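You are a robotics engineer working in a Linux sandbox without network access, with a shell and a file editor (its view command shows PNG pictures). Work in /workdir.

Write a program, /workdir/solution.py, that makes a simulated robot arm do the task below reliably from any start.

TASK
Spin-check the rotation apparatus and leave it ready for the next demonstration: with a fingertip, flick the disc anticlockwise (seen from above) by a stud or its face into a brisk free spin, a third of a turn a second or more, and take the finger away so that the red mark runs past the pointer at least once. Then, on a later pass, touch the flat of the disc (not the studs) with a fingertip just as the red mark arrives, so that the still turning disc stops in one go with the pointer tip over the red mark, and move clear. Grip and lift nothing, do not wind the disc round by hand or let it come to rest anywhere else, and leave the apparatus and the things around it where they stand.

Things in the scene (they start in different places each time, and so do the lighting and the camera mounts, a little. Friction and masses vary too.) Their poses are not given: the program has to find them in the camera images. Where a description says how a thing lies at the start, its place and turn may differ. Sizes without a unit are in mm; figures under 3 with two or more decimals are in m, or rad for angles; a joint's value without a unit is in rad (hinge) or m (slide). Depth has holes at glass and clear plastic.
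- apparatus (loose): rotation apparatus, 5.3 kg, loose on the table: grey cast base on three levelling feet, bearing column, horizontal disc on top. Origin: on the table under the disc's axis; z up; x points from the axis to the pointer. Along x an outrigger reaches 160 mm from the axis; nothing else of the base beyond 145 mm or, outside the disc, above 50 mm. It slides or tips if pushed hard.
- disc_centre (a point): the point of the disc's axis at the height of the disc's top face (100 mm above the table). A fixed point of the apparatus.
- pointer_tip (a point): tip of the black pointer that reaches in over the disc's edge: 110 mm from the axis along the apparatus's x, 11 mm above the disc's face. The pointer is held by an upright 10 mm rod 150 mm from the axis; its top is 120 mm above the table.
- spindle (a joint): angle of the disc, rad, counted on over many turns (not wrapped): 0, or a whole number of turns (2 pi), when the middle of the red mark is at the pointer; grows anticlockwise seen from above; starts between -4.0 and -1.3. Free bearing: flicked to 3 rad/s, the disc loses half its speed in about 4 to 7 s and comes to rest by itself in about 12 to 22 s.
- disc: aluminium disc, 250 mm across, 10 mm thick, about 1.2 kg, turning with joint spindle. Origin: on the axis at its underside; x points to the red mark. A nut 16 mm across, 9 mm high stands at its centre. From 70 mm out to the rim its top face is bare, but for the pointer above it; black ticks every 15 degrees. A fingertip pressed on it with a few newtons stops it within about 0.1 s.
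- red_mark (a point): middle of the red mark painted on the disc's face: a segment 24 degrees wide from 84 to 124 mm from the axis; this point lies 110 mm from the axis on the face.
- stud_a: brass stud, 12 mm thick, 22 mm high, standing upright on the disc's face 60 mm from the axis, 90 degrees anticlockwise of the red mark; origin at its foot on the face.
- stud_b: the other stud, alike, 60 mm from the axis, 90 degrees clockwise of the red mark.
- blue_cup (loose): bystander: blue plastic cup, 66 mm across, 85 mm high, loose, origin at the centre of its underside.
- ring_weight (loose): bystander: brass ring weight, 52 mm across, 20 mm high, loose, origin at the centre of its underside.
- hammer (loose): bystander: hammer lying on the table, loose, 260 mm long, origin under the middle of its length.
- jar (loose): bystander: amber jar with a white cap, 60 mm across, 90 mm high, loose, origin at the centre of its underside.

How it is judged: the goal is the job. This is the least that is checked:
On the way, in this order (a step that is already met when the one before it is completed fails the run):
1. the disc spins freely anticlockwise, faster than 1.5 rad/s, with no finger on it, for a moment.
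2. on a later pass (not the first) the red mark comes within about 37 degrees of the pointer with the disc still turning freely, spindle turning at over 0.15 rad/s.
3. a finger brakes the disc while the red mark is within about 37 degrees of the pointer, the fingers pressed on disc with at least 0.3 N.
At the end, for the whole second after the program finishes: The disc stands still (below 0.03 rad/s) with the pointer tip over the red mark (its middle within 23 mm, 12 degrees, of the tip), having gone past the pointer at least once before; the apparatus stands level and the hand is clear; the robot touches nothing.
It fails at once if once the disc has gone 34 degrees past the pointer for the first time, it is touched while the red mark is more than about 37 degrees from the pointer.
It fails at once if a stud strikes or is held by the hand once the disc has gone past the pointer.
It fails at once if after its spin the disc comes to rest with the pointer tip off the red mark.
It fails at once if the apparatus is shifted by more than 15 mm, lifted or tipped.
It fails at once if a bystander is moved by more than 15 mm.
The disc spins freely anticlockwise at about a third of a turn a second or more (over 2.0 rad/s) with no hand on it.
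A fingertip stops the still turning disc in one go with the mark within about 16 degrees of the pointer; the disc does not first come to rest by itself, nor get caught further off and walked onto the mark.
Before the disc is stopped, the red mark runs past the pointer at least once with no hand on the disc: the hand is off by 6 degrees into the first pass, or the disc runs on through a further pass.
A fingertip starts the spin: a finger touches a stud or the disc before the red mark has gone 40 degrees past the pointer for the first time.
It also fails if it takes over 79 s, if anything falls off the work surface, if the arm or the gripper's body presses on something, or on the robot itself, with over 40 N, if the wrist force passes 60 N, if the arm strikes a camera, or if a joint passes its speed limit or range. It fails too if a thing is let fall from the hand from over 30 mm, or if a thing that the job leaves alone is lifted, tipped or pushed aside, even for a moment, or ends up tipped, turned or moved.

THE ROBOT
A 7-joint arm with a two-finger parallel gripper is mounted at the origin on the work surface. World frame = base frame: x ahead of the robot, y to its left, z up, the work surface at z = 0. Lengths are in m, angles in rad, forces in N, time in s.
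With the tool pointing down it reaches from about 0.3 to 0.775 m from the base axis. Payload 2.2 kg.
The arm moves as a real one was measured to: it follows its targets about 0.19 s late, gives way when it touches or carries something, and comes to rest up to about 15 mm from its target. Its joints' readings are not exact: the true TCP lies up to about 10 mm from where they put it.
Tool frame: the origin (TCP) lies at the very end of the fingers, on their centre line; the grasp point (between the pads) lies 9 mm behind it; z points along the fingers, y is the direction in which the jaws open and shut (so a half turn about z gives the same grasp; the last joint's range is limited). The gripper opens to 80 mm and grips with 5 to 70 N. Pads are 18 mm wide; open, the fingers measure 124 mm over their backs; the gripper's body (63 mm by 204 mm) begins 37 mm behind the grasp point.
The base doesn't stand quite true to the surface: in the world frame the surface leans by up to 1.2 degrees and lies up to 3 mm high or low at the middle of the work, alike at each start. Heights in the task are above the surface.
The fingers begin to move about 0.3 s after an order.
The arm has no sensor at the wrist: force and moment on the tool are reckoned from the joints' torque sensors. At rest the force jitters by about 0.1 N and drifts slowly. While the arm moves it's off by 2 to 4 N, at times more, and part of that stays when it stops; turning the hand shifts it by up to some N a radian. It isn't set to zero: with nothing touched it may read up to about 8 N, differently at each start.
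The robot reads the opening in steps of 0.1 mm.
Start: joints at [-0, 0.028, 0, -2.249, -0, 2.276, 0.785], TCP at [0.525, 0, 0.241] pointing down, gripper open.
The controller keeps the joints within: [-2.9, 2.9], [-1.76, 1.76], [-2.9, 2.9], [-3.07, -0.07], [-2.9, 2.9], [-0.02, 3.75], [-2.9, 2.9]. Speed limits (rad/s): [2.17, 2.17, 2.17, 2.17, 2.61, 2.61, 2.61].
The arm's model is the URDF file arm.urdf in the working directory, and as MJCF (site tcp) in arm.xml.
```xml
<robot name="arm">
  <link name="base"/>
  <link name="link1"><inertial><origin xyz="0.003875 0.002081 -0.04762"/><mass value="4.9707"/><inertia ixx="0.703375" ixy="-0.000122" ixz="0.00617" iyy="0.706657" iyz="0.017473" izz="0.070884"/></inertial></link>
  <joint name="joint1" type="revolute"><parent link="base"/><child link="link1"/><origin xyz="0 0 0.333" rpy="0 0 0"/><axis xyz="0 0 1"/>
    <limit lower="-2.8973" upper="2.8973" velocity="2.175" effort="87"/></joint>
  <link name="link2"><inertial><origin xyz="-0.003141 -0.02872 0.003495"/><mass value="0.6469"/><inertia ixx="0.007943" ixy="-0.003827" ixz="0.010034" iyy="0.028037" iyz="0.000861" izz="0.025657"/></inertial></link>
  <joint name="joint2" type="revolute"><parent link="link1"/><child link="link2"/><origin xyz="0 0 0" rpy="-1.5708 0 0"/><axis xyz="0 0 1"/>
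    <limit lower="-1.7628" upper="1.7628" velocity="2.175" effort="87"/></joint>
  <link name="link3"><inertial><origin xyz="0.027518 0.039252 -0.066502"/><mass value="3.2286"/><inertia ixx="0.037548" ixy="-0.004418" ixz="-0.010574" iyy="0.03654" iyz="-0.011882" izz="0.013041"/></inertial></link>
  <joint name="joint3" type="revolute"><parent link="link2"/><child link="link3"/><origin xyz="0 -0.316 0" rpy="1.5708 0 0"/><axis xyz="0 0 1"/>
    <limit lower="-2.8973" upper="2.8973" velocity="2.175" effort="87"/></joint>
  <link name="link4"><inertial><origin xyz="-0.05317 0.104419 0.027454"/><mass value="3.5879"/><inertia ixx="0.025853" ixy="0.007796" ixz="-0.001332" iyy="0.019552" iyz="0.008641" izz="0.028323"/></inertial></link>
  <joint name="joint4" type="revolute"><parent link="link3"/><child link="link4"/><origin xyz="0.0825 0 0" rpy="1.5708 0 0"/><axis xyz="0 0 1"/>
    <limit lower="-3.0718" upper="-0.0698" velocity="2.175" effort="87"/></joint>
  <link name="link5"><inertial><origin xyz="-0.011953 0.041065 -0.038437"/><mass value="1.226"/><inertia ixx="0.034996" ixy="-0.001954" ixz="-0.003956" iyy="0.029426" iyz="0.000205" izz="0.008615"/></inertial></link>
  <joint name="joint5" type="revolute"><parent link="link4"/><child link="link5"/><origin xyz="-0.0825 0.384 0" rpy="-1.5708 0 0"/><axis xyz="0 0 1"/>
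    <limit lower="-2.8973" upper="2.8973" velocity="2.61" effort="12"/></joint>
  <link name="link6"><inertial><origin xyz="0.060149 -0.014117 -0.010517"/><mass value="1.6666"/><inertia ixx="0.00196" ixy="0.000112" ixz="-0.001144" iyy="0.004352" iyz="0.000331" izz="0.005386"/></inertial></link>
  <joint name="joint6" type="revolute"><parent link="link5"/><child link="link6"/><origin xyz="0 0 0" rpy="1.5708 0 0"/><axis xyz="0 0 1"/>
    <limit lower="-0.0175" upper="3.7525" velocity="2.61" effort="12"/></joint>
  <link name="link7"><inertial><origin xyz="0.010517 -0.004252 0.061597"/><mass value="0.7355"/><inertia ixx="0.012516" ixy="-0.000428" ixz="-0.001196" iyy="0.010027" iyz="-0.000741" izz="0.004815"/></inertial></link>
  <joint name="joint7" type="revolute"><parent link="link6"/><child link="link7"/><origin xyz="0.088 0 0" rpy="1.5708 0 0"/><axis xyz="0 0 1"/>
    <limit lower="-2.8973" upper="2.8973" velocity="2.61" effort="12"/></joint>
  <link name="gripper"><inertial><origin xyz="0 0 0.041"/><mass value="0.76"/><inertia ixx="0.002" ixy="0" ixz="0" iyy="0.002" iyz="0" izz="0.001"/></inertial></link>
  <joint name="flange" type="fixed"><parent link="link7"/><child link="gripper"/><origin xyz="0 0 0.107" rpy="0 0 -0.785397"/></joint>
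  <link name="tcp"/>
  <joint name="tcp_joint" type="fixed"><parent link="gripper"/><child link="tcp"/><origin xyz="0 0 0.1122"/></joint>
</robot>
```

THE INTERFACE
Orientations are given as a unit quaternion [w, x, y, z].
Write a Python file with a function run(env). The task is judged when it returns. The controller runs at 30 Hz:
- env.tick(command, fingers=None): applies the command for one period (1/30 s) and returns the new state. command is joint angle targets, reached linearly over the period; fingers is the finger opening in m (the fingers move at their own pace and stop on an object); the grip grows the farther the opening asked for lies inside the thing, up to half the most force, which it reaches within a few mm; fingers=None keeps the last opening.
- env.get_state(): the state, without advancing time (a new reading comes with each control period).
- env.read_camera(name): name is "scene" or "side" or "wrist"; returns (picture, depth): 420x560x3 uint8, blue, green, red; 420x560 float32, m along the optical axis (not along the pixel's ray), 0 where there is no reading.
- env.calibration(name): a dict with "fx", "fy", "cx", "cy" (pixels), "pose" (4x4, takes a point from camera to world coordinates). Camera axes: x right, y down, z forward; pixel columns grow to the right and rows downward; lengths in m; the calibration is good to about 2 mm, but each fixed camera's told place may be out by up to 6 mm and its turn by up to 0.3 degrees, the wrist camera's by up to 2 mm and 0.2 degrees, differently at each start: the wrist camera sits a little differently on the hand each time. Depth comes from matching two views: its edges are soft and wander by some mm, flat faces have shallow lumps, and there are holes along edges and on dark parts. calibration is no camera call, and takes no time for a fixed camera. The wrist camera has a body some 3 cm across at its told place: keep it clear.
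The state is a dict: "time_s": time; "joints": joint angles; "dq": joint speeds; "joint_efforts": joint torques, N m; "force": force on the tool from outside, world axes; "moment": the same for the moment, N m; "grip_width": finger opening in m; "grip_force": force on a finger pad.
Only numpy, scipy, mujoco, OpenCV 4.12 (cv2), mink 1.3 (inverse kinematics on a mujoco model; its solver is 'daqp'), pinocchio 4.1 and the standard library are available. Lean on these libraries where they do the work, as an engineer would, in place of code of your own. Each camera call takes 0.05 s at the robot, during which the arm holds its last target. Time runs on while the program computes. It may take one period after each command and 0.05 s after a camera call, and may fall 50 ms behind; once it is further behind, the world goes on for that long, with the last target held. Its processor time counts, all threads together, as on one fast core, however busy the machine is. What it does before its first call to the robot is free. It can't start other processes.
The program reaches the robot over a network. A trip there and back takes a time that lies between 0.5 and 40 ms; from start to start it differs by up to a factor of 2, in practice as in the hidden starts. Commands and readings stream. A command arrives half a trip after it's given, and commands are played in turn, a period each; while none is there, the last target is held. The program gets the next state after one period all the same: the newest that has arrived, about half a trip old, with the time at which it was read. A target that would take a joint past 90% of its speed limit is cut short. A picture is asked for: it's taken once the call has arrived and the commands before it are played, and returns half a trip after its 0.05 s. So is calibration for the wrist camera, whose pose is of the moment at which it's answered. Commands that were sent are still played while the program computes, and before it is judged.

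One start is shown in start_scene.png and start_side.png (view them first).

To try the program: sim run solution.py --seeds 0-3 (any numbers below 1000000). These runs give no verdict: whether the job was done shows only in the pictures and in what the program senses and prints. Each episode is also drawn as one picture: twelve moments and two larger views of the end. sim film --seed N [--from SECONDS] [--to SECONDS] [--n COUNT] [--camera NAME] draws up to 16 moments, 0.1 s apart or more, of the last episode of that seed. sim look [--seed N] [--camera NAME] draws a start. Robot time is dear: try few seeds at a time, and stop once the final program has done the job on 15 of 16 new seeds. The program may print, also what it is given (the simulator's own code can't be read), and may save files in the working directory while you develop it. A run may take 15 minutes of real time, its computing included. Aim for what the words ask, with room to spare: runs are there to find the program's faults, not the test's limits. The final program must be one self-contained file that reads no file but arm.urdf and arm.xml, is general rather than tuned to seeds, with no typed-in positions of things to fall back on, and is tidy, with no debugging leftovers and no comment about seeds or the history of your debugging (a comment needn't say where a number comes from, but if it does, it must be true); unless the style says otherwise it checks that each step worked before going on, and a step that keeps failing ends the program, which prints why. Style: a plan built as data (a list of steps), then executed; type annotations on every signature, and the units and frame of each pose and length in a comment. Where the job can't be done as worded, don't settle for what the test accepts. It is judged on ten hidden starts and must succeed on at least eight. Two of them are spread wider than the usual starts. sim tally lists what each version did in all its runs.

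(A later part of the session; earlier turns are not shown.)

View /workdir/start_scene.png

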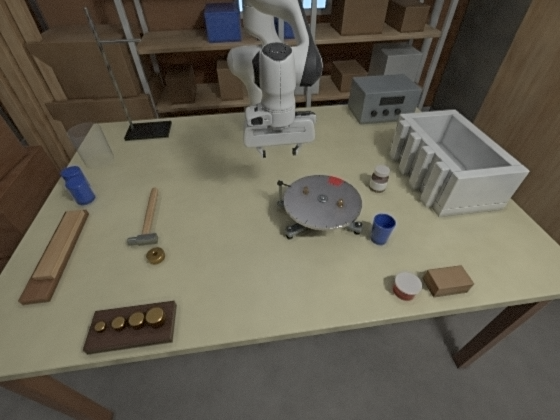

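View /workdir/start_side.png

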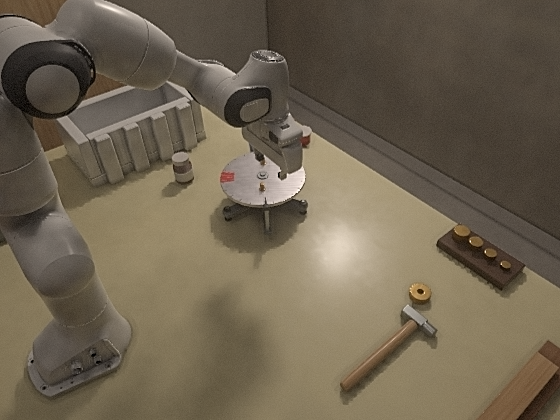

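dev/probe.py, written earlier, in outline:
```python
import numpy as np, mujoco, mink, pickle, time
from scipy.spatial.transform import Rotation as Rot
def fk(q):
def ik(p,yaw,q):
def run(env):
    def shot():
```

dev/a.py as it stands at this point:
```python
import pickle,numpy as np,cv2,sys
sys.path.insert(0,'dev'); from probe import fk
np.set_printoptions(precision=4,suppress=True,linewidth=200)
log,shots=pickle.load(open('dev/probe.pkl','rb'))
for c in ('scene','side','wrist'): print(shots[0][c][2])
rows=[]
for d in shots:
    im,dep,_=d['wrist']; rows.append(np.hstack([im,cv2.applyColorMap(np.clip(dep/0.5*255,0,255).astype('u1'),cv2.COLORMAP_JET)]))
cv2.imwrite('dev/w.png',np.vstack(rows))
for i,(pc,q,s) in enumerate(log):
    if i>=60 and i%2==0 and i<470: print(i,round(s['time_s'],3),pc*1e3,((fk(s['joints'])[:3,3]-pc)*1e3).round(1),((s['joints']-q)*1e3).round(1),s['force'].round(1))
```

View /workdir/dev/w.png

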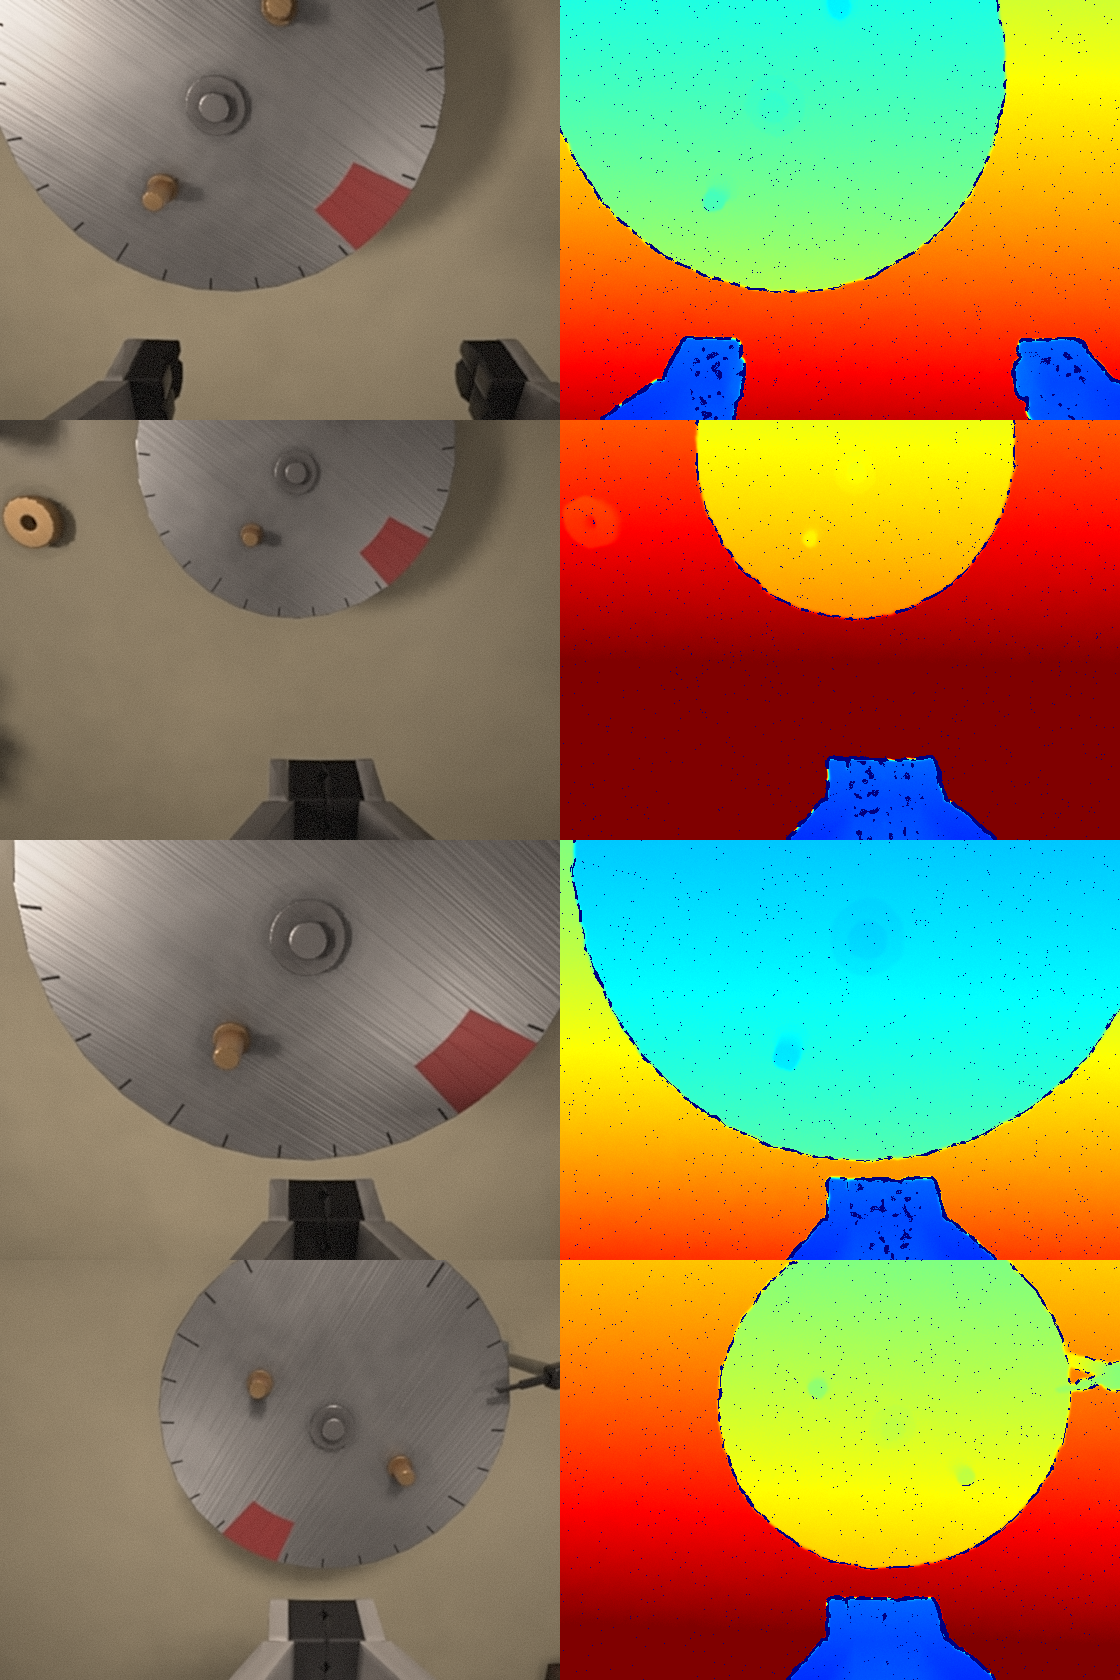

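```bash
cd /workdir && cat > dev/b.py <<'E'
import pickle,numpy as np,cv2,sys
sys.path.insert(0,'dev'); from probe import fk
from scipy.optimize import least_squares
np.set_printoptions(precision=4,suppress=True,linewidth=200)
log,shots=pickle.load(open('dev/probe.pkl','rb'))
def cloud(dep,c):
    v,u=np.mgrid[:420,:560]; P=np.stack([(u-c['cx'])/c['fx']*dep,(v-c['cy'])/c['fy']*dep,dep],-1); return P@c['pose'][:3,:3].T+c['pose'][:3,3]
ims=[]
for cam in('scene','side'):
    im,dep,c=shots[0][cam]; P=cloud(dep,c)
    ims.append(np.hstack([im,cv2.applyColorMap(np.clip((P[...,2]+.02)/0.18*255*(dep>0),0,255).astype('u1'),cv2.COLORMAP_JET)]))
cv2.imwrite('dev/w.png',np.vstack(ims))
for d in shots:
  for cam in('scene','side','wrist'):
    im,dep,c=d[cam]; P=cloud(dep,c)
    m=(dep>0)&(abs(P[...,2]-.1)<.02)&(np.hypot(P[...,0]-.59,P[...,1]-.06)<.16)
    Q=P[m]; A=np.c_[Q[:,:2]-[.59,.06],np.ones(len(Q))]; k=np.ones(len(Q),bool)
    for i in range(4):
        w=np.linalg.lstsq(A[k],Q[k,2],rcond=None)[0]; r=A@w-Q[:,2]; k=abs(r)<2.5*r[k].std()
    f=im.astype(float); red=(f[...,2]-np.maximum(f[...,1],f[...,0]))/(f.max(-1)+10); rm=m&(red>.35)&(f[...,1]<f[...,0]*1.25+5)
    print(cam,w,r[k].std(),'red',P[rm].mean(0) if rm.any() else 0,rm.sum(),im[rm].mean(0) if rm.any() else 0,end=' ')
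    mm=cv2.morphologyEx(m.astype('u1'),cv2.MORPH_CLOSE,np.ones((3,3)));cs=max(cv2.findContours(mm,0,1)[0],key=len)[:,0]
    cs=cs[(cs[:,0]>3)&(cs[:,0]<556)&(cs[:,1]>3)]; ray=np.c_[(cs[:,0]-c['cx'])/c['fx'],(cs[:,1]-c['cy'])/c['fy'],np.ones(len(cs))]@c['pose'][:3,:3].T
    o=c['pose'][:3,3]; n=np.array([-w[0],-w[1],1]); E=o+ray*(((np.array([.59,.06,w[2]])-o)@n)/(ray@n))[:,None]
    print(least_squares(lambda x:np.hypot(*(E[:,:2]-x[:2]).T)-x[2],[.59,.06,.125],loss='cauchy',f_scale=.002).x)
# finger outline
im,dep,c=shots[1]['wrist']; P=cloud(dep,c); T=np.linalg.inv(fk(shots[1]['state']['joints'])); L=P@T[:3,:3].T+T[:3,3]; m=(dep>0)&(dep<.14)
L=L[m]
for z in np.arange(0.004,-.04,-.003):
    k=abs(L[:,2]-z)<.0015
    if k.sum()>10: print(round(z,3),np.percentile(L[k,1],[1,99]),np.median(L[k,0]),k.sum())
E
python3 dev/b.py
```

View /workdir/dev/w.png

```text
scene [0.0061 0.0131 0.0949] 0.001740407439591055 red [ 0.5033 -0.0273  0.094 ] 74 [ 68.7027  70.6757 139.3919] [0.5706 0.0548 0.121 ]
side [0.0276 0.0128 0.102 ] 0.0027909403653916904 red [ 0.5124 -0.0267  0.0997] 159 [ 57.1447  64.6415 140.2767] [0.5713 0.0517 0.1209]
wrist [ 0.0249 -0.0083  0.1053] 0.0006561781916827378 red [ 0.5135 -0.0371  0.1043] 4274 [ 58.8554  62.3992 136.9593] [0.574  0.0479 0.1235]
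scene [0.0023 0.0085 0.0948] 0.0017369742142728892 red [ 0.5039 -0.0275  0.0949] 73 [ 69.4384  71.5342 139.7123] [0.5718 0.0541 0.1199]
side [0.001  0.0039 0.1007] 0.002761977570301918 red [ 0.5152 -0.0258  0.1011] 167 [ 55.1617  62.5509 136.5269] [0.5719 0.051  0.1209]
wrist [ 0.0257 -0.0088  0.1062] 0.0007690319994131257 red [ 0.5162 -0.0383  0.1054] 2314 [ 52.7835  55.9818 122.5315] [0.5771 0.0466 0.1234]
scene [0.0061 0.0118 0.095 ] 0.0018473478509622137 red [ 0.5021 -0.0269  0.0932] 72 [ 61.4722  63.5556 125.4444] [0.5709 0.0554 0.1213]
side [0.01   0.0026 0.1004] 0.002835714174416628 red [ 0.5135 -0.0259  0.0995] 166 [ 50.3855  57.4157 126.2892] [0.5714 0.0537 0.1201]
wrist [ 0.0259 -0.0055  0.1061] 0.0006195005690236252 red [ 0.5149 -0.0353  0.105 ] 6193 [ 55.574   59.1056 124.9293] [0.5753 0.0498 0.1239]
scene [-0.0008  0.0167  0.0946] 0.0018358773069069646 red [ 0.5006 -0.0268  0.0918] 73 [ 69.0411  70.8904 140.4521] [0.5709 0.0546 0.12  ]
side [0.0192 0.0178 0.1009] 0.002678380903542758 red [ 0.5133 -0.0254  0.0978] 165 [ 57.4424  64.9758 141.0848] [0.5715 0.0526 0.1204]
wrist [ 0.0273 -0.0062  0.1056] 0.0006943207886061637 red [ 0.5166 -0.0405  0.1043] 2258 [ 56.2281  59.5376 136.4455] [0.5776 0.0445 0.1237]
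0.004 [-0.0228  0.0213] -0.0004851502722884593 47
0.001 [-0.0261  0.0245] 0.0013742058067894858 64
-0.002 [-0.0159  0.024 ] 0.0045820734112084205 106
-0.005 [-0.0161  0.0189] 0.006505000288358709 476
-0.008 [-0.015   0.0146] 0.006639975712460888 823
-0.011 [-0.0152  0.015 ] 0.006699100140947767 805
-0.014 [-0.017   0.0131] 0.006735124255385805 950
-0.017 [-0.0147  0.0126] 0.002871882398430725 2889
-0.02 [-0.0177  0.0161] 0.004990373008537663 1357
-0.023 [-0.0205  0.0187] 0.006799015512760076 1047
-0.026 [-0.0213  0.0196] 0.0074257417978549345 948
-0.029 [-0.0221  0.0199] 0.007829243962563459 652
```

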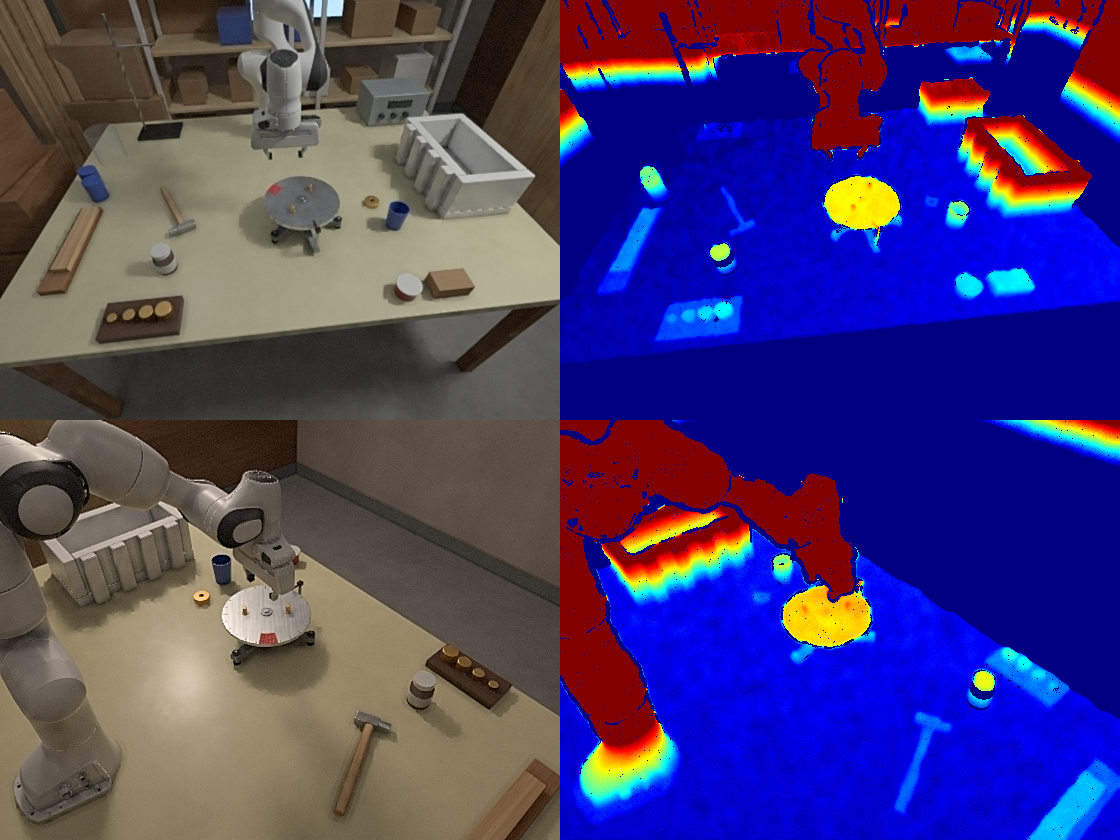

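```bash
cd /workdir && cat > dev/c.py <<'E'
import pickle,numpy as np,sys
np.set_printoptions(precision=4,suppress=True,linewidth=200)
log,shots=pickle.load(open('dev/probe.pkl','rb'))
t=np.array([l[2]['time_s'] for l in log]);U=np.array([l[1] for l in log]);Q=np.array([l[2]['joints'] for l in log]);V=np.array([l[2]['dq'] for l in log])
A=np.gradient(V,t,axis=0)
for j in range(7):
    best=[]
    for d in np.arange(0,.15,.01):
        u=np.interp(t-d,t,U[:,j]); k=abs(V[:,j])>.01
        X=np.c_[V[:,j],A[:,j],np.sign(V[:,j]),np.ones(len(t))][k]; y=(u-Q[:,j])[k]
        if k.sum()<5: continue
        w=np.linalg.lstsq(X,y,rcond=None)[0]; best.append(((X@w-y).std(),d,w,k.sum()))
    if best: print(j,min(best,key=lambda b:b[0]), best[4][0],best[4][2])
E
python3 dev/c.py
```

```text
0 (np.float64(0.0031589112721128907), np.float64(0.07), array([ 0.0965,  0.0156,  0.0106, -0.0068]), np.int64(68)) 0.003385919558962315 [ 0.1056  0.0189  0.0121 -0.0068]
1 (np.float64(0.010551855179347723), np.float64(0.11), array([ 0.1562,  0.0146,  0.0075, -0.0043]), np.int64(188)) 0.011358219654352148 [ 0.194   0.0259  0.011  -0.0039]
2 (np.float64(0.0035417864863732046), np.float64(0.14), array([0.0652, 0.0022, 0.0027, 0.0032]), np.int64(74)) 0.003898461542242822 [0.1208 0.0115 0.0048 0.0036]
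3 (np.float64(0.011813056042316857), np.float64(0.14), array([0.16  , 0.0023, 0.0041, 0.0043]), np.int64(180)) 0.014000365098972466 [0.227  0.0196 0.0099 0.0041]
4 (np.float64(0.0008355283884175567), np.float64(0.0), array([ 0.1043,  0.0239,  0.0073, -0.0073]), np.int64(17)) 0.0009142601493702464 [ 0.0986  0.021   0.0073 -0.0073]
5 (np.float64(0.0032732931426360835), np.float64(0.04), array([ 0.1583,  0.0134,  0.0288, -0.0037]), np.int64(181)) 0.0032732931426360835 [ 0.1583  0.0134  0.0288 -0.0037]
6 (np.float64(0.004273651101851825), np.float64(0.12), array([ 0.1113, -0.    ,  0.0146, -0.0011]), np.int64(121)) 0.005643272870802474 [ 0.187   0.0116  0.0158 -0.0026]
```

```bash
cd /workdir && cat > dev/c.py <<'E'
import pickle,numpy as np,sys,mujoco
np.set_printoptions(precision=4,suppress=True,linewidth=200)
M=mujoco.MjModel.from_xml_path('arm.xml');D=mujoco.MjData(M)
log,shots=pickle.load(open('dev/probe.pkl','rb'))
t=np.array([l[2]['time_s'] for l in log]);U=np.array([l[1] for l in log]);Q=np.array([l[2]['joints'] for l in log]);V=np.array([l[2]['dq'] for l in log])
V2=np.gradient(Q,t,axis=0); print([np.std(V2[:,3]-np.interp(t+d,t,V[:,3])) for d in (-.03,0,.015,.03,.06)])
V=V2;A=np.gradient(V,t,axis=0)
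Js=[]
for q in Q:
    D.qpos[:]=q;mujoco.mj_forward(M,D);J=np.zeros((6,7));mujoco.mj_jacSite(M,D,J[:3],J[3:],0);Js.append(J)
Js=np.array(Js); Vx=np.einsum('nij,nj->ni',Js,V);Ax=np.einsum('nij,nj->ni',Js,A)
# cartesian lag model
for d in (0,.03,.06,.09):
    u=np.stack([np.interp(t-d,t,U[:,j]) for j in range(7)],1); E=np.einsum('nij,nj->ni',Js,u-Q)
    k=(np.linalg.norm(Vx[:,:3],axis=1)>.01)&(t>5.6)&(t<15.7)|((t>2.8)&(t<4))
    X=np.c_[Vx[:,:3],Ax[:,:3],np.tanh(Vx[:,:3]/.02),np.ones(len(t))][k]
    w=np.linalg.lstsq(X,E[k,:3],rcond=None)[0]; print(d,(X@w-E[k,:3]).std(0)); print(w.T)
for i in range(332,372,2): print(i,Vx[i,:3],)
E
python3 dev/c.py
```

```text
[np.float64(0.018058611783404857), np.float64(0.0011881728373637507), np.float64(0.008968115051477713), np.float64(0.017993410158308746), np.float64(0.03570110905235138)]
0 [0.0032 0.0015 0.0027]
[[ 0.2163  0.0088  0.0324  0.0317  0.0006 -0.0006  0.0035  0.0031 -0.0044  0.0019]
 [ 0.0426  0.0694 -0.0005  0.0045  0.0225 -0.0018 -0.003   0.0169 -0.0003  0.0008]
 [ 0.0078 -0.024   0.1686 -0.0156 -0.0018  0.0247 -0.0025  0.0006  0.0055  0.0031]]
0.03 [0.0025 0.0013 0.0021]
[[ 0.2103  0.013   0.0254  0.0263  0.0002  0.0001  0.0022  0.002  -0.0039  0.0018]
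 [ 0.0307  0.0856 -0.0018  0.0036  0.019  -0.0018 -0.0021  0.0122 -0.0004  0.0007]
 [-0.0043 -0.0227  0.1515 -0.0144 -0.0013  0.0201 -0.0015  0.0008  0.0053  0.0033]]
0.06 [0.0018 0.0012 0.0017]
[[ 0.1992  0.0165  0.0196  0.0209 -0.0003  0.0006  0.0012  0.0011 -0.0034  0.0016]
 [ 0.02    0.0952 -0.003   0.0029  0.0154 -0.0018 -0.0014  0.0082 -0.0005  0.0007]
 [-0.0158 -0.021   0.1321 -0.0133 -0.0008  0.0157 -0.0005  0.001   0.0051  0.0035]]
0.09 [0.0014 0.0011 0.0014]
[[ 0.1829  0.0191  0.0151  0.0158 -0.0008  0.001   0.0004  0.0004 -0.0031  0.0016]
 [ 0.011   0.0975 -0.0041  0.0022  0.012  -0.0018 -0.0007  0.0048 -0.0006  0.0007]
 [-0.0263 -0.0191  0.1106 -0.0123 -0.0004  0.0117  0.0003  0.0011  0.0049  0.0036]]
332 [-0.  0. -0.]
334 [ 0.     -0.     -0.0001]
336 [0.0002 0.0002 0.0002]
338 [0.004  0.0009 0.0018]
340 [0.0201 0.0016 0.0067]
342 [ 0.0527 -0.0006  0.0142]
344 [ 0.0968 -0.0039  0.0216]
346 [ 0.1414 -0.0069  0.0247]
348 [ 0.1749 -0.0083  0.0209]
350 [ 0.1884 -0.0084  0.0095]
352 [ 0.177  -0.0066 -0.0073]
354 [ 0.1449 -0.0033 -0.0237]
356 [ 0.1011  0.0005 -0.0344]
358 [ 0.0598  0.0043 -0.034 ]
360 [ 0.0307  0.0056 -0.0244]
362 [ 0.014   0.0026 -0.0107]
364 [0.0051 0.0008 0.0012]
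366 [0.0033 0.0005 0.0059]
368 [0.0032 0.0006 0.0051]
370 [0.0018 0.0002 0.0029]
```

```bash
cd /workdir && cat > solution.py <<'E'
"""Spin-check the rotation apparatus: flick the disc, then brake it on its mark.

The wrist camera surveys the apparatus from above. The closed fingers try the
braking stroke on the still disc, which gives the height of its face and the time
the stroke takes. A stud is flicked, the scene camera follows the red mark, and
the stroke is repeated when a friction model says that the mark is arriving.

Units: m, rad, s, N. Positions are in the world (base) frame, and bearings are
anticlockwise from world x seen from above, unless a comment says otherwise.
A pose is a 4x4 matrix that takes points of the named frame to the world frame.
"""
from __future__ import annotations

from dataclasses import dataclass, field
from typing import Any, Callable, Iterable

import cv2
import mink
import mujoco
import numpy as np
from scipy.optimize import least_squares
from scipy.spatial.transform import Rotation

Array = np.ndarray
TURN = 2 * np.pi  # rad
UP = np.array([0.0, 0.0, 1.0])  # unit vector, world frame
PERIOD = 1 / 30  # s, one control period
CAMERA_TIME = 0.05  # s, from the taking of a picture to its return

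# The apparatus. Radii are from the disc's axis, in m.
FACE_HEIGHT = 0.100  # m above the table
DISC_RADIUS = 0.125
STUD_ORBIT = 0.060
MARK_ORBIT = 0.1045  # centroid of the painted segment
ROD_ORBIT = 0.150
MARK_AREA = np.radians(24) * (0.124**2 - 0.084**2) / 2  # m^2
MARK_HALF_WIDTH = np.radians(12)  # rad

# Heights of the fingertip above the disc's face, in m.
TRAVEL_HEIGHT = 0.050  # clear of the studs and the pointer
FLICK_HEIGHT = 0.010
HOVER_HEIGHT = 0.007
HOVER_RANGE = (0.0045, 0.0095)  # acceptable, as measured by touch

SURVEY_RANGE = 0.42  # m, wrist camera above the face
FLICK_LENGTH = 0.100  # m, a straight stroke, tangent to the stud's orbit half way
FLICK_TIME = 0.72  # s
FLICK_LEAD = np.radians(18)  # rad, from the stud on to the middle of the stroke
BRAKE_ORBIT = 0.098  # m from the axis: between the studs and the rim
BRAKE_DEPTH = 0.019  # m, commanded downwards from the hover
BRAKE_TIME = 0.2  # s, duration of that command
GRAB_TIME = 0.03  # s of free running that equal the disc's slide under the finger

# Speeds of the disc, in rad/s.
BRISK_SPEED = TURN / 3
FLICK_SPEED = 3.3  # what the stroke is sized for
EASY_SPEED = 1.2  # slow enough not to wait for another pass
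LEAST_SPEED = 0.5  # a pass is waited for only if it will be faster than this
STILL_SPEED = 0.01


class StepFailed(Exception):
    """A step did not work, and may be tried again."""


class JobFailed(Exception):
    """Something went wrong that trying again cannot mend."""


# ------------------------------------------------------------------ geometry

def wrap(angle: Any) -> Any:
    """The same angle or angles (rad) within -pi to pi."""
    return (angle + np.pi) % TURN - np.pi


def heading(angle: float) -> Array:
    """Level unit vector (world frame) with the given bearing (rad)."""
    return np.array([np.cos(angle), np.sin(angle), 0.0])


def bearing(vector: Array) -> Any:
    """Bearing (rad) of a world vector, or of each row of vectors."""
    return np.arctan2(vector[..., 1], vector[..., 0])


def ease(fraction: float) -> float:
    """Minimum-jerk progress, 0 to 1, after the given fraction of a move's time."""
    u = min(max(fraction, 0.0), 1.0)
    return u**3 * (10 - 15 * u + 6 * u * u)


def downward_pose(position: Array, yaw: float) -> Array:
    """Pose at position (m, world) with z straight down and x at bearing yaw (rad)."""
    pose = np.eye(4)
    pose[:3, :3] = np.column_stack([heading(yaw), heading(yaw - np.pi / 2), -UP])
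    pose[:3, 3] = position
    return pose


def shifted(pose: Array, shift: Array) -> Array:
    """The pose moved by shift (m, world axes)."""
    moved = pose.copy()
    moved[:3, 3] += shift
    return moved


@dataclass
class Face:
    """The disc's top face, as one camera sees it."""
    centre: Array  # m, world
    slope: Array  # rise per m along world x and y

    def point(self, angle: float, radius: float, height: float) -> Array:
        """World point (m) at a bearing (rad), radius (m) and height above the face (m)."""
        offset = radius * heading(angle)
        return self.centre + offset + (offset[:2] @ self.slope + height) * UP

    def height_of(self, points: Array) -> Array:
        """Heights (m) of world points above the plane of the face."""
        offset = points - self.centre
        return offset[..., 2] - offset[..., :2] @ self.slope

    def radius_of(self, points: Array) -> Array:
        """Level distances (m) of world points from the axis."""
        return np.linalg.norm(points[..., :2] - self.centre[:2], axis=-1)


# ---------------------------------------------------------------- perception

@dataclass
class View:
    """One picture, with what is needed to measure in it."""
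    colour: Array  # blue, green, red
    depth: Array  # m along the optical axis
    intrinsics: Array  # 3x3, pixels
    pose: Array  # camera pose, m, world
    time: float  # s, when it was taken

    def points(self) -> Array:
        """World point (m) of every pixel; NaN where depth has no reading."""
        rows, columns = np.indices(self.depth.shape)
        pixels = np.dstack([columns, rows, np.ones_like(rows)])
        rays = pixels @ (self.pose[:3, :3] @ np.linalg.inv(self.intrinsics)).T
        depth = np.where(self.depth > 0, self.depth, np.nan)
        return self.pose[:3, 3] + rays * depth[..., None]

    def homography(self, face: Face) -> Array:
        """Takes (x, y) on the face (m from its centre, world axes) to pixels."""
        basis = np.column_stack([[1, 0, face.slope[0]], [0, 1, face.slope[1]],
                                 face.centre - self.pose[:3, 3]])
        return self.intrinsics @ self.pose[:3, :3].T @ basis


def take_view(env: Any, camera: str) -> View:
    """Read a camera; the arm must be at rest for the wrist camera."""
    colour, depth = env.read_camera(camera)
    time = env.get_state()["time_s"] - CAMERA_TIME
    lens = env.calibration(camera)
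    intrinsics = np.array([[lens["fx"], 0, lens["cx"]], [0, lens["fy"], lens["cy"]], [0, 0, 1]])
    return View(colour, depth, intrinsics, np.array(lens["pose"]), time)


def search_disc(view: View) -> Array:
    """Rough centre (m, world) of the best disc-sized patch at the face's height."""
    cell, reach = 0.01, 1.0  # m: a level grid centred on the robot's base
    points = view.points().reshape(-1, 3)
    points = points[np.abs(points[:, 2] - FACE_HEIGHT) < 0.02]
    edges = np.arange(-reach, reach + cell / 2, cell)
    filled = np.histogram2d(points[:, 0], points[:, 1], [edges, edges])[0] > 0
    radius = cell * np.hypot(*np.mgrid[-17:18, -17:18])
    inside = radius < DISC_RADIUS
    around = ~inside & (radius < DISC_RADIUS + 0.04)
    score = cv2.filter2D(filled.astype(float), -1, inside / inside.sum() - around / around.sum())
    best = np.unravel_index(np.argmax(score), score.shape)
    if score[best] < 0.5:
        raise StepFailed("no disc in sight")
    return np.append(edges[list(best)] + cell / 2, FACE_HEIGHT)


def fit_face(view: View, guess: Array) -> Face:
    """Plane and rim of the disc whose centre is near guess (m, world)."""
    points = view.points()
    face = Face(guess.copy(), np.zeros(2))
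    inner = points[(face.radius_of(points) < 0.10) & (np.abs(face.height_of(points)) < 0.03)]
    if len(inner) < 500:
        raise StepFailed("too little of the disc's face has depth")
    inner = inner[::max(1, len(inner) // 2000)] - guess
    plane = least_squares(lambda p: inner[:, :2] @ p[:2] + p[2] - inner[:, 2], np.zeros(3),
                          loss="cauchy", f_scale=0.002).x
    face = Face(guess + plane[2] * UP, plane[:2])

    on_face = (face.radius_of(points) < 0.16) & (np.abs(face.height_of(points)) < 0.008)
    contours, _ = cv2.findContours(on_face.astype(np.uint8), cv2.RETR_EXTERNAL,
                                   cv2.CHAIN_APPROX_NONE)
    outline = max(contours, key=cv2.contourArea).astype(float)
    rim = cv2.perspectiveTransform(outline, np.linalg.inv(view.homography(face)))[:, 0]
    circle = least_squares(lambda c: np.linalg.norm(rim - c[:2], axis=1) - c[2],
                           [0, 0, DISC_RADIUS], loss="cauchy", f_scale=0.002).x
    if abs(circle[2] - DISC_RADIUS) > 0.01:
        raise StepFailed(f"the round thing found is {2000 * circle[2]:.0f} mm across")
    return Face(face.centre + np.append(circle[:2], circle[:2] @ face.slope), face.slope)


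def find_mark(view: View, face: Face) -> tuple[Array, float] | None:
    """The red mark's centroid (x, y in m from the face's centre, world axes) and its
    visible share of the painted area; None if it is mostly hidden."""
    cell, half = 0.0015, 95  # m per pixel and half width in pixels of the view from above
    grid = np.array([[cell, 0, -half * cell], [0, cell, -half * cell], [0, 0, 1]])
    above = cv2.warpPerspective(view.colour, view.homography(face) @ grid, (2 * half + 1,) * 2,
                                flags=cv2.INTER_LINEAR | cv2.WARP_INVERSE_MAP)
    blue, green, red = cv2.split(cv2.GaussianBlur(above.astype(np.float32), (0, 0), 1.0))
    # Brass is red-rich too, but has far more green than blue.
    redness = (red - green - np.maximum(green - blue, 0)) / (red + 20)
    radius = cell * np.hypot(*np.mgrid[-half:half + 1, -half:half + 1])
    redness[(radius < 0.07) | (radius > 0.14)] = 0
    threshold = max(0.12, 0.5 * np.percentile(redness, 99.5))
    count, _, stats, centroids = cv2.connectedComponentsWithStats(
        (redness > threshold).astype(np.uint8))
    if count < 2:
        return None
    best = 1 + np.argmax(stats[1:, cv2.CC_STAT_AREA])
    share = stats[best, cv2.CC_STAT_AREA] * cell**2 / MARK_AREA
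    return ((centroids[best] - half) * cell, share) if 0.6 < share < 1.5 else None


def whole_mark(view: View, face: Face) -> Array:
    """Centroid of the mark (x, y in m from the face's centre), which must be in sight."""
    mark = find_mark(view, face)
    if mark is None:
        raise StepFailed("the red mark is not in sight")
    return mark[0]


def find_pointer(view: View, face: Face) -> float:
    """Bearing (rad) of the pointer, from a view down the disc's axis."""
    points = view.points()
    height = face.height_of(points)
    holder = points[(np.abs(face.radius_of(points) - ROD_ORBIT) < 0.02)
                    & (height > 0.002) & (height < 0.035)]
    if len(holder) < 15:
        raise StepFailed("the pointer is not in sight")
    rough = float(bearing(np.median(holder, axis=0) - face.centre))

    # The black needle is the darkest radial line near the holder, outside the ticks.
    angles = rough + np.radians(np.arange(-7, 7.01, 0.25))
    radii = np.linspace(0.112, 0.14, 15)  # m
    level = Face(face.centre + 0.012 * UP, face.slope)
    samples = np.dstack([np.outer(np.cos(angles), radii), np.outer(np.sin(angles), radii)])
    pixels = cv2.perspectiveTransform(samples, view.homography(level)).astype(np.float32)
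    grey = cv2.remap(view.colour, pixels, None, cv2.INTER_LINEAR).mean(axis=2)
    darkness = -cv2.GaussianBlur(grey, (1, 0), 0, sigmaY=2).mean(axis=1)
    return float(angles[np.argmax(darkness)])


# ------------------------------------------------------- the spinning disc

@dataclass
class Coast:
    """Free spin under dry and viscous friction: acceleration = -dry - viscous * speed."""
    time: float  # s
    angle: float  # rad, spindle angle at that time
    speed: float  # rad/s at that time
    dry: float = 0.085  # rad/s^2
    viscous: float = 0.09  # 1/s

    def angle_at(self, time: Any) -> Any:
        """Spindle angle (rad) at a time or times (s) before the disc rests."""
        elapsed, floor = time - self.time, self.dry / self.viscous
        decayed = -np.expm1(-self.viscous * elapsed) / self.viscous
        return self.angle + (self.speed + floor) * decayed - floor * elapsed

    def speed_at(self, time: Any) -> Any:
        """Speed (rad/s) at a time or times (s) before the disc rests."""
        floor = self.dry / self.viscous
        return (self.speed + floor) * np.exp(-self.viscous * (time - self.time)) - floor

    def arrival(self, angle: float) -> tuple[float, float]:
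        """Time (s) and speed (rad/s) at a spindle angle (rad); speed 0 if it rests before."""
        lasts = np.log1p(self.speed * self.viscous / self.dry) / self.viscous
        times = self.time + np.linspace(0, lasts, 400)
        time = float(np.interp(angle, self.angle_at(times), times))
        return time, float(self.speed_at(time))


class Tracker:
    """Follows the mark with the scene camera and fits a Coast to the sightings."""

    def __init__(self, env: Any, face: Face, start_point: Array, start_angle: float) -> None:
        self.env = env
        self.face = face  # as the scene camera sees it
        self.start_point = start_point  # m from that face's centre: the mark before the flick
        self.start_angle = start_angle  # rad, spindle angle before the flick
        self.expect_spin(0.0)

    def expect_spin(self, time: float) -> None:
        """Start afresh, for a disc that is let go at about this time (s)."""
        self.prior = self.coast = Coast(time, self.start_angle + 2 * FLICK_LEAD, FLICK_SPEED)
        self.times: list[float] = []  # s
        self.points: list[Array] = []  # m from the face's centre

    def look(self) -> None:
        """Take one picture, and refit if it shows the whole mark."""
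        view = take_view(self.env, "scene")
        mark = find_mark(view, self.face)
        if mark is not None and mark[1] > 0.8:
            self.times.append(view.time)
            self.points.append(mark[0])
            self._fit()

    def has_moved(self) -> bool:
        """Whether the mark has been seen well away from where it started."""
        return any(np.linalg.norm(point - self.start_point) > 0.03 for point in self.points)

    def _fit(self) -> None:
        times, points = np.array(self.times), np.array(self.points)
        # The mark's own orbit places the axis better than the rim does at this slant.
        orbit = np.vstack([self.start_point, points])
        axis = least_squares(
            lambda c: np.append((np.linalg.norm(orbit - c, axis=1) - MARK_ORBIT) / 0.0015,
                                c / 0.005), np.zeros(2), loss="soft_l1").x
        angles = self.start_angle + bearing(points - axis) - bearing(self.start_point - axis)
        predicted = self.coast.angle_at(times)
        angles = predicted + wrap(angles - predicted)

        def values(coast: Coast) -> Array:
            return np.array([coast.angle, coast.speed, coast.dry, coast.viscous])

        def misfit(guess: Array) -> Array:
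            seen = (Coast(self.prior.time, *guess).angle_at(times) - angles) / 0.025
            return np.append(seen, (guess - values(self.prior)) / [0.3, 0.6, 0.04, 0.03])

        fit = least_squares(misfit, values(self.coast), loss="soft_l1", x_scale="jac",
                            bounds=([-np.inf, 0.01, 0.01, 0.01], np.inf), max_nfev=20)
        self.coast = Coast(self.prior.time, *fit.x)


# ------------------------------------------------------------------- the arm

class Arm:
    """Cartesian moves of the TCP, with the fingers shut."""

    def __init__(self, env: Any) -> None:
        self.env = env
        model = mujoco.MjModel.from_xml_path("arm.xml")
        self.state = env.get_state()
        self.sensed = mink.Configuration(model)
        self.commanded = mink.Configuration(model, np.array(self.state["joints"]))
        self.reach_task = mink.FrameTask("tcp", "site", 1.0, 1.0, lm_damping=1e-6)
        self.posture_task = mink.PostureTask(model, 1e-3)
        self.posture_task.set_target(self.commanded.q)
        self.limits = [mink.ConfigurationLimit(model)]
        self.target = self.pose()  # last commanded TCP pose, m, world

    def now(self) -> float:
        """Time (s) of the newest reading."""
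        return self.env.get_state()["time_s"]

    def pose(self) -> Array:
        """TCP pose (m, world) by the joints' readings."""
        self.sensed.update(np.array(self.state["joints"]))
        return self.sensed.get_transform_frame_to_world("tcp", "site").as_matrix()

    def position(self) -> Array:
        """TCP position (m, world) by the joints' readings."""
        return self.pose()[:3, 3]

    def tick(self, target: Array) -> None:
        """Command a TCP pose (m, world) for one period."""
        self.reach_task.set_target(mink.SE3.from_matrix(target))
        for _ in range(3):
            step = mink.solve_ik(self.commanded, [self.reach_task, self.posture_task], 1.0,
                                 "daqp", damping=1e-8, limits=self.limits)
            self.commanded.integrate_inplace(step, 1.0)
        self.target = target
        self.state = self.env.tick(self.commanded.q, 0.0)

    def follow(self, targets: Iterable[Array]) -> None:
        """Command TCP poses (m, world), a period each."""
        for target in targets:
            self.tick(target)

    def hold(self, duration: float) -> None:
        """Keep the target for a duration (s)."""
        self.follow([self.target] * round(duration / PERIOD))

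    def path(self, goal: Array, duration: float) -> list[Array]:
        """A straight, eased path to a TCP pose (m, world) that lasts a duration (s)."""
        turn = Rotation.from_matrix(goal[:3, :3] @ self.target[:3, :3].T).as_rotvec()
        count = max(1, round(duration / PERIOD))
        poses = []
        for index in range(1, count + 1):
            share = ease(index / count)
            pose = shifted(self.target, share * (goal - self.target)[:3, 3])
            pose[:3, :3] = Rotation.from_rotvec(share * turn).as_matrix() @ self.target[:3, :3]
            poses.append(pose)
        return poses

    def move(self, goal: Array, least_time: float = 0.5) -> None:
        """Move to a TCP pose (m, world), taking at least least_time (s)."""
        distance = np.linalg.norm((goal - self.target)[:3, 3])
        turn = Rotation.from_matrix(goal[:3, :3] @ self.target[:3, :3].T).magnitude()
        self.follow(self.path(goal, max(least_time, distance / 0.2, turn / 0.95)))

    def move_by(self, shift: Array, least_time: float = 0.5) -> None:
        """Move by shift (m, world axes), taking at least least_time (s)."""
        self.move(shifted(self.target, shift), least_time)

    def settle(self, position: Array, tolerance: float) -> None:
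        """Trim the target against joint friction until the TCP rests within tolerance (m)
        of position (m, world)."""
        self.hold(0.5)
        for _ in range(5):
            error = position - self.position()
            if np.linalg.norm(error) < tolerance:
                return
            if np.linalg.norm(error) > 0.03:
                break
            self.move_by(0.8 * error, 0.15)
            self.hold(0.45)
        miss = np.linalg.norm(position - self.position())
        if miss > 2 * tolerance:
            raise StepFailed(f"the fingertip rests {1000 * miss:.0f} mm from its goal")

    def lower_to(self, goal: Array, drop: float) -> None:
        """Come straight down by drop (m) onto a TCP pose (m, world)."""
        above = shifted(goal, drop * UP)
        self.move(above)
        self.settle(above[:3, 3], 0.005)
        self.move_by(-drop * UP, 0.7)
        self.settle(goal[:3, 3], 0.002)


# ------------------------------------------------------------------ the steps

@dataclass
class Stroke:
    """The braking stroke, as tried on the still disc."""
    hover: Array  # commanded TCP pose it starts from, m, world
    contact_z: float  # m, world z of the TCP on the face, by the joints' readings
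    gap: float  # m, from the hover down to the face
    delay: float  # s, from the first command to contact
    speed: float  # m/s, downwards, just before contact


@dataclass
class Job:
    """What the steps learn and hand on."""
    env: Any
    arm: Arm
    scene_face: Face = field(init=False)  # by the scene camera
    face: Face = field(init=False)  # by the wrist camera, then by touch
    survey_pose: Array = field(init=False)  # TCP pose, m, world
    pointer: float = field(init=False)  # rad, bearing from the axis
    mark: float = field(init=False)  # rad, bearing from the axis before the flick
    brake_bearing: float = field(init=False)  # rad, of the fingertip from the axis
    stroke: Stroke = field(init=False)
    tracker: Tracker = field(init=False)

    def rise(self) -> None:
        """Lift the fingertip straight up to travel height, if it is lower."""
        lacking = TRAVEL_HEIGHT - self.face.height_of(self.arm.target[:3, 3])
        if lacking > 0:
            self.arm.move_by(lacking * UP, 0.8)

    def look_down(self) -> tuple[View, Face]:
        """The view from the survey pose, and the face in it."""
        self.arm.move(self.survey_pose)
        self.arm.hold(0.7)
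        view = take_view(self.env, "wrist")
        return view, fit_face(view, self.face.centre)

    def press(self) -> tuple[Array, Array, float]:
        """Make the braking stroke from the hover and stay down. Returns the times (s from
        the first command) and world z (m) of the TCP, and the force on the face (N)."""
        arm = self.arm
        start, unloaded = arm.now(), arm.state["force"][2]
        down = arm.path(shifted(arm.target, -BRAKE_DEPTH * UP), BRAKE_TIME)
        record = []
        for target in down + [down[-1]] * round(0.9 / PERIOD):
            arm.tick(target)
            record.append((arm.state["time_s"] - start, arm.position()[2], arm.state["force"][2]))
        times, heights, forces = np.array(record).T
        return times, heights, float(forces[-6:].mean() - unloaded)


def locate_disc(job: Job) -> None:
    """Find the disc with the scene camera, and work out where to look down on it from."""
    view = take_view(job.env, "scene")
    job.face = job.scene_face = fit_face(view, search_disc(view))
    camera_on_hand = np.linalg.inv(job.arm.pose()) @ job.env.calibration("wrist")["pose"]
    outward = bearing(job.face.centre)
    # The fingers hide the near edge of the picture, so the disc is put towards the far edge.
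    eye = job.face.point(outward, -0.025, SURVEY_RANGE)
    job.survey_pose = downward_pose(eye, outward - np.pi / 2) @ np.linalg.inv(camera_on_hand)
    job.brake_bearing = float(bearing(job.face.centre - view.pose[:3, 3]))


def survey(job: Job) -> None:
    """Measure the disc and the pointer, and pick the place to brake: behind the axis as
    the scene camera sees it, where the hand hides least, but clear of the pointer."""
    view, job.face = job.look_down()
    job.pointer = find_pointer(view, job.face)
    apart = wrap(job.brake_bearing - job.pointer)
    job.brake_bearing = job.pointer + np.copysign(max(abs(apart), np.radians(40)), apart)


def rehearse_brake(job: Job) -> None:
    """Make the braking stroke on the still disc, to find the face and time the stroke."""
    arm = job.arm
    job.rise()
    hover = job.face.point(job.brake_bearing, BRAKE_ORBIT, HOVER_HEIGHT)
    arm.lower_to(downward_pose(hover, job.brake_bearing + np.pi), TRAVEL_HEIGHT - HOVER_HEIGHT)
    command, hover_z = arm.target, arm.position()[2]
    times, heights, force = job.press()
    contact_z = float(heights[-6:].mean())
    job.face.centre[2] += job.face.height_of(arm.position())
    job.rise()
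    gap = hover_z - contact_z
    if force < 2.0:
        raise StepFailed("the trial stroke did not press on the disc")
    if not HOVER_RANGE[0] < gap < HOVER_RANGE[1]:
        raise StepFailed(f"the trial stroke began {1000 * gap:.1f} mm above the disc")
    last = int(np.argmax(heights < contact_z + 0.0005)) - 1  # last reading in the air
    speed = (heights[last - 1] - heights[last]) / (times[last] - times[last - 1])
    delay = times[last] + (heights[last] - contact_z) / speed
    job.stroke = Stroke(command, contact_z, gap, delay, speed)


def read_mark(job: Job) -> None:
    """Measure the still mark with both cameras, which ties the scene camera to the pointer."""
    job.rise()
    view, face = job.look_down()
    job.mark = float(bearing(whole_mark(view, face)))
    start_point = whole_mark(take_view(job.env, "scene"), job.scene_face)
    spindle = (job.mark - job.pointer) % TURN - TURN
    job.tracker = Tracker(job.env, job.scene_face, start_point, spindle)


def flick(job: Job) -> None:
    """Sweep the flat of the shut fingers through the stud that is further from the
    pointer, lifting away as the stroke ends."""
    arm, tracker = job.arm, job.tracker
    middle = max((job.mark + side * np.pi / 2 + FLICK_LEAD for side in (1, -1)),
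                 key=lambda angle: abs(wrap(angle - job.pointer)))
    sweep = FLICK_LENGTH * heading(middle + np.pi / 2)
    start = job.face.point(middle, STUD_ORBIT, FLICK_HEIGHT) - sweep / 2
    outward = bearing(job.face.centre)
    yaw = outward + wrap(2 * (middle + np.pi / 2 - outward)) / 2  # either flat will do
    job.rise()
    arm.lower_to(downward_pose(start, yaw), TRAVEL_HEIGHT - FLICK_HEIGHT)

    origin, lift = arm.target, (TRAVEL_HEIGHT - FLICK_HEIGHT) * UP
    lift_start, lift_time = 0.55 * FLICK_TIME, 0.45  # s
    tracker.expect_spin(arm.now() + FLICK_TIME / 2 + 0.25)
    arm.follow(shifted(origin, ease(t / FLICK_TIME) * sweep
                       + ease((t - lift_start) / lift_time) * lift)
               for t in np.arange(PERIOD, lift_start + lift_time + PERIOD, PERIOD))
    deadline = arm.now() + 1.5
    while len(tracker.times) < 5 and arm.now() < deadline:
        tracker.look()
    if tracker.times and not tracker.has_moved():
        raise StepFailed("the flick left the disc standing")


def take_hover(job: Job) -> None:
    """Return to where the trial stroke began, from above as then."""
    arm, stroke = job.arm, job.stroke
    arm.move(shifted(stroke.hover, (TRAVEL_HEIGHT - HOVER_HEIGHT) * UP))
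    arm.move(stroke.hover, 0.7)
    arm.hold(0.4)
    if not 0.002 < arm.position()[2] - stroke.contact_z < BRAKE_DEPTH - 0.006:
        arm.move_by((stroke.contact_z + stroke.gap - arm.position()[2]) * UP, 0.2)
        arm.hold(0.4)


def choose_pass(coast: Coast, earliest: float) -> float:
    """Spindle angle (rad) of the pass to brake on: not the first, not before a time (s),
    and as slow as can be had without risk that the disc rests on the way."""
    angle = TURN * max(1, np.ceil(coast.angle_at(earliest) / TURN))
    while True:
        time, speed = coast.arrival(angle)
        sticky = Coast(time, angle, speed, 1.15 * coast.dry, 1.15 * coast.viscous)
        if speed < EASY_SPEED or sticky.arrival(angle + TURN)[1] < LEAST_SPEED:
            return angle
        angle += TURN


def brake(job: Job) -> None:
    """Watch the disc slow down, and press on it as the mark reaches the pointer."""
    arm, tracker, stroke = job.arm, job.tracker, job.stroke
    gap = arm.position()[2] - stroke.contact_z
    lead = stroke.delay + (gap - stroke.gap) / stroke.speed + GRAB_TIME  # s
    while True:
        tracker.look()
        if arm.now() - max(tracker.times, default=tracker.prior.time) > 6.0:
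            raise JobFailed("the scene camera has lost the red mark")
        if len(tracker.times) < 10:
            continue
        time, speed = tracker.coast.arrival(choose_pass(tracker.coast, arm.now() + lead))
        if speed < 0.15:
            if tracker.coast.speed_at(arm.now()) < 0.15:
                raise JobFailed("the disc ran down before a later pass")
        elif time - lead - arm.now() < 0.3:
            break
    while arm.now() < time - lead - PERIOD / 2:
        arm.hold(PERIOD)
    force = job.press()[2]
    job.rise()
    print(f"flicked to {tracker.coast.speed:.2f} rad/s; braked at {speed:.2f} rad/s "
          f"with {force:.1f} N")
    if force < 1.0:
        raise JobFailed("the fingertip did not press on the disc")


def verify(job: Job) -> None:
    """Move clear, and see that the disc stands with the pointer over the mark."""
    first, face = job.look_down()
    job.arm.hold(1.0)
    second = take_view(job.env, "wrist")
    before, after = (bearing(whole_mark(view, face)) for view in (first, second))
    if abs(wrap(after - before)) > STILL_SPEED * (second.time - first.time):
        raise StepFailed("the disc is still turning")
    miss = wrap(after - find_pointer(second, face))
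    print(f"the middle of the mark stands {np.degrees(miss):+.1f} degrees from the pointer")
    if abs(miss) > MARK_HALF_WIDTH:
        raise JobFailed("the pointer is off the red mark")
    if job.tracker.coast.speed < BRISK_SPEED:
        raise JobFailed("the spin was slower than a third of a turn a second")


@dataclass(frozen=True)
class Step:
    """One step of the plan; its action raises unless it finds that it worked."""
    name: str
    action: Callable[[Job], None]
    attempts: int


PLAN = [
    Step("locate the disc", locate_disc, 3),
    Step("survey the apparatus", survey, 3),
    Step("rehearse the braking stroke", rehearse_brake, 4),
    Step("read the mark", read_mark, 3),
    Step("flick a stud", flick, 2),
    Step("hover over the face", take_hover, 1),
    Step("brake on the mark", brake, 1),
    Step("move clear and verify", verify, 3),
]


def execute(step: Step, job: Job) -> None:
    """Carry out a step, trying again as often as it allows."""
    for attempt in range(1, step.attempts + 1):
        try:
            step.action(job)
            return
        except StepFailed as reason:
            print(f"{step.name}, attempt {attempt} of {step.attempts}: {reason}")
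    raise JobFailed("no attempt worked")


def run(env: Any) -> None:
    """Execute the plan; on failure, say why and leave the hand clear of the disc."""
    job = Job(env, Arm(env))
    for step in PLAN:
        try:
            execute(step, job)
        except JobFailed as reason:
            print(f"stopped at '{step.name}': {reason}")
            if hasattr(job, "face"):
                job.rise()
            return
    print("done")
E
cat > dev/tail.py <<'E'

# ---- dev recording
import pickle as _p
_run=run
def run(env):
    log={'ticks':[],'views':[],'steps':[],'marks':[]}
    global take_view, execute
    tv,ex,tk=take_view,execute,Arm.tick
    def take_view(e,c):
        v=tv(e,c)
        log['views'].append((c,v.colour,v.depth if (c=='wrist' or len(log['views'])<2) else None,v.intrinsics,v.pose,v.time)); return v
    def tick(self,t):
        tk(self,t); log['ticks'].append((self.state['time_s'],t[:3,3].copy(),self.position().copy(),self.state['force'].copy(),self.state['joints'].copy()))
    Arm.tick=tick
    def execute(step,job):
        log['job']=job; log['steps'].append((step.name,job.arm.now())); ex(step,job)
    try: _run(env)
    finally:
        j=log.pop('job'); print([(n[:8],round(t,1)) for n,t in log['steps']])
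        for k in ('scene_face','face','pointer','mark','brake_bearing'):
            v=getattr(j,k,None); log[k]=vars(v) if isinstance(v,Face) else v
        print('centre',j.face.centre.round(4),'ptr',log['pointer'])
        if hasattr(j,'stroke'): log['stroke']=vars(j.stroke); print({k:round(float(v),4) for k,v in vars(j.stroke).items() if k!='hover'})
        if hasattr(j,'tracker'):
            t=j.tracker; log['tr']=(t.times,t.points,t.start_point,t.start_angle,vars(t.coast)); print('start',round(t.start_angle,2),{k:round(float(v),3) for k,v in vars(t.coast).items()},len(t.times))
        name='dev/log_%d_%d.pkl'%(j.scene_face.centre[0]*1e3,j.scene_face.centre[1]*1e3); print(name)
        _p.dump(log,open(name,'wb'))
E
cat > dev/go.sh <<'E'
cd /workdir; cat solution.py dev/tail.py > dev/rec.py; sim run dev/rec.py --seeds $1
E
cat > dev/off.py <<'E'
import sys,pickle; sys.path.insert(0,'.')
from solution import *
log,shots=pickle.load(open('dev/probe.pkl','rb'))
def V(d):
    im,dep,l=d; return View(im,dep,np.array([[l["fx"], 0, l["cx"]], [0, l["fy"], l["cy"]], [0, 0, 1]]),l['pose'],0)
v=V(shots[0]['scene']); g=search_disc(v); f=fit_face(v,g); print(g,f,find_mark(v,f))
v=V(shots[3]['wrist']); f=fit_face(v,f.centre); print(f,find_mark(v,f),find_pointer(v,f))
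E
python3 dev/off.py && bash dev/go.sh 2
```

```text
[0.565 0.055 0.1  ] Face(centre=array([0.57028754, 0.05434039, 0.09480812]), slope=array([0.00493985, 0.01690342])) (array([-0.06762968, -0.08088774]), np.float64(1.0006962692902377))
Face(centre=array([0.57729332, 0.04421211, 0.10544175]), slope=array([ 0.02796967, -0.00656681])) (array([-0.06096638, -0.08523778]), np.float64(1.056218771973438)) 0.17823189101286943
seed 2: stopped at 31.17 s: the program stopped with an error, or used up its computing time (31.17 s, 0.16 s of it while the program computed)
  peaks (forces smoothed over 0.04 s; joint_speed as a share of its limit): {'wrist_N': 21.13, 'joint_speed': 0.7}
  printed:
    Traceback (most recent call last):
      File "/workdir/dev/rec.py", line 701, in run
        _p.dump(log,open(name,'wb'))
        ~~~~~~~^^^^^^^^^^^^^^^^^^^^^
    OSError: [Errno 27] File too large
    flicked to 5.29 rad/s; braked at 1.52 rad/s with 5.7 N
    the middle of the mark stands -3.7 degrees from the pointer
    done
    [('locate t', 0.0), ('survey t', 0.2), ('rehearse', 1.8), ('read the', 7.3), ('flick a ', 10.2), ('hover ov', 16.3), ('brake on', 18.9), ('move cle', 27.9)]
    centre [0.5768 0.0453 0.1065] ptr 0.17519385800264675
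    {'contact_z': 0.1036, 'gap': 0.0069, 'delay': 0.3614, 'speed': 0.0618}
    start -2.39 {'time': 15.577, 'angle': -2.049, 'speed': 5.292, 'dry': 0.051, 'viscous': 0.096} 81
    dev/log_570_54.pkl
seed 2 drawn, picture: /workdir/pics/film_2_2.png
1 run
```

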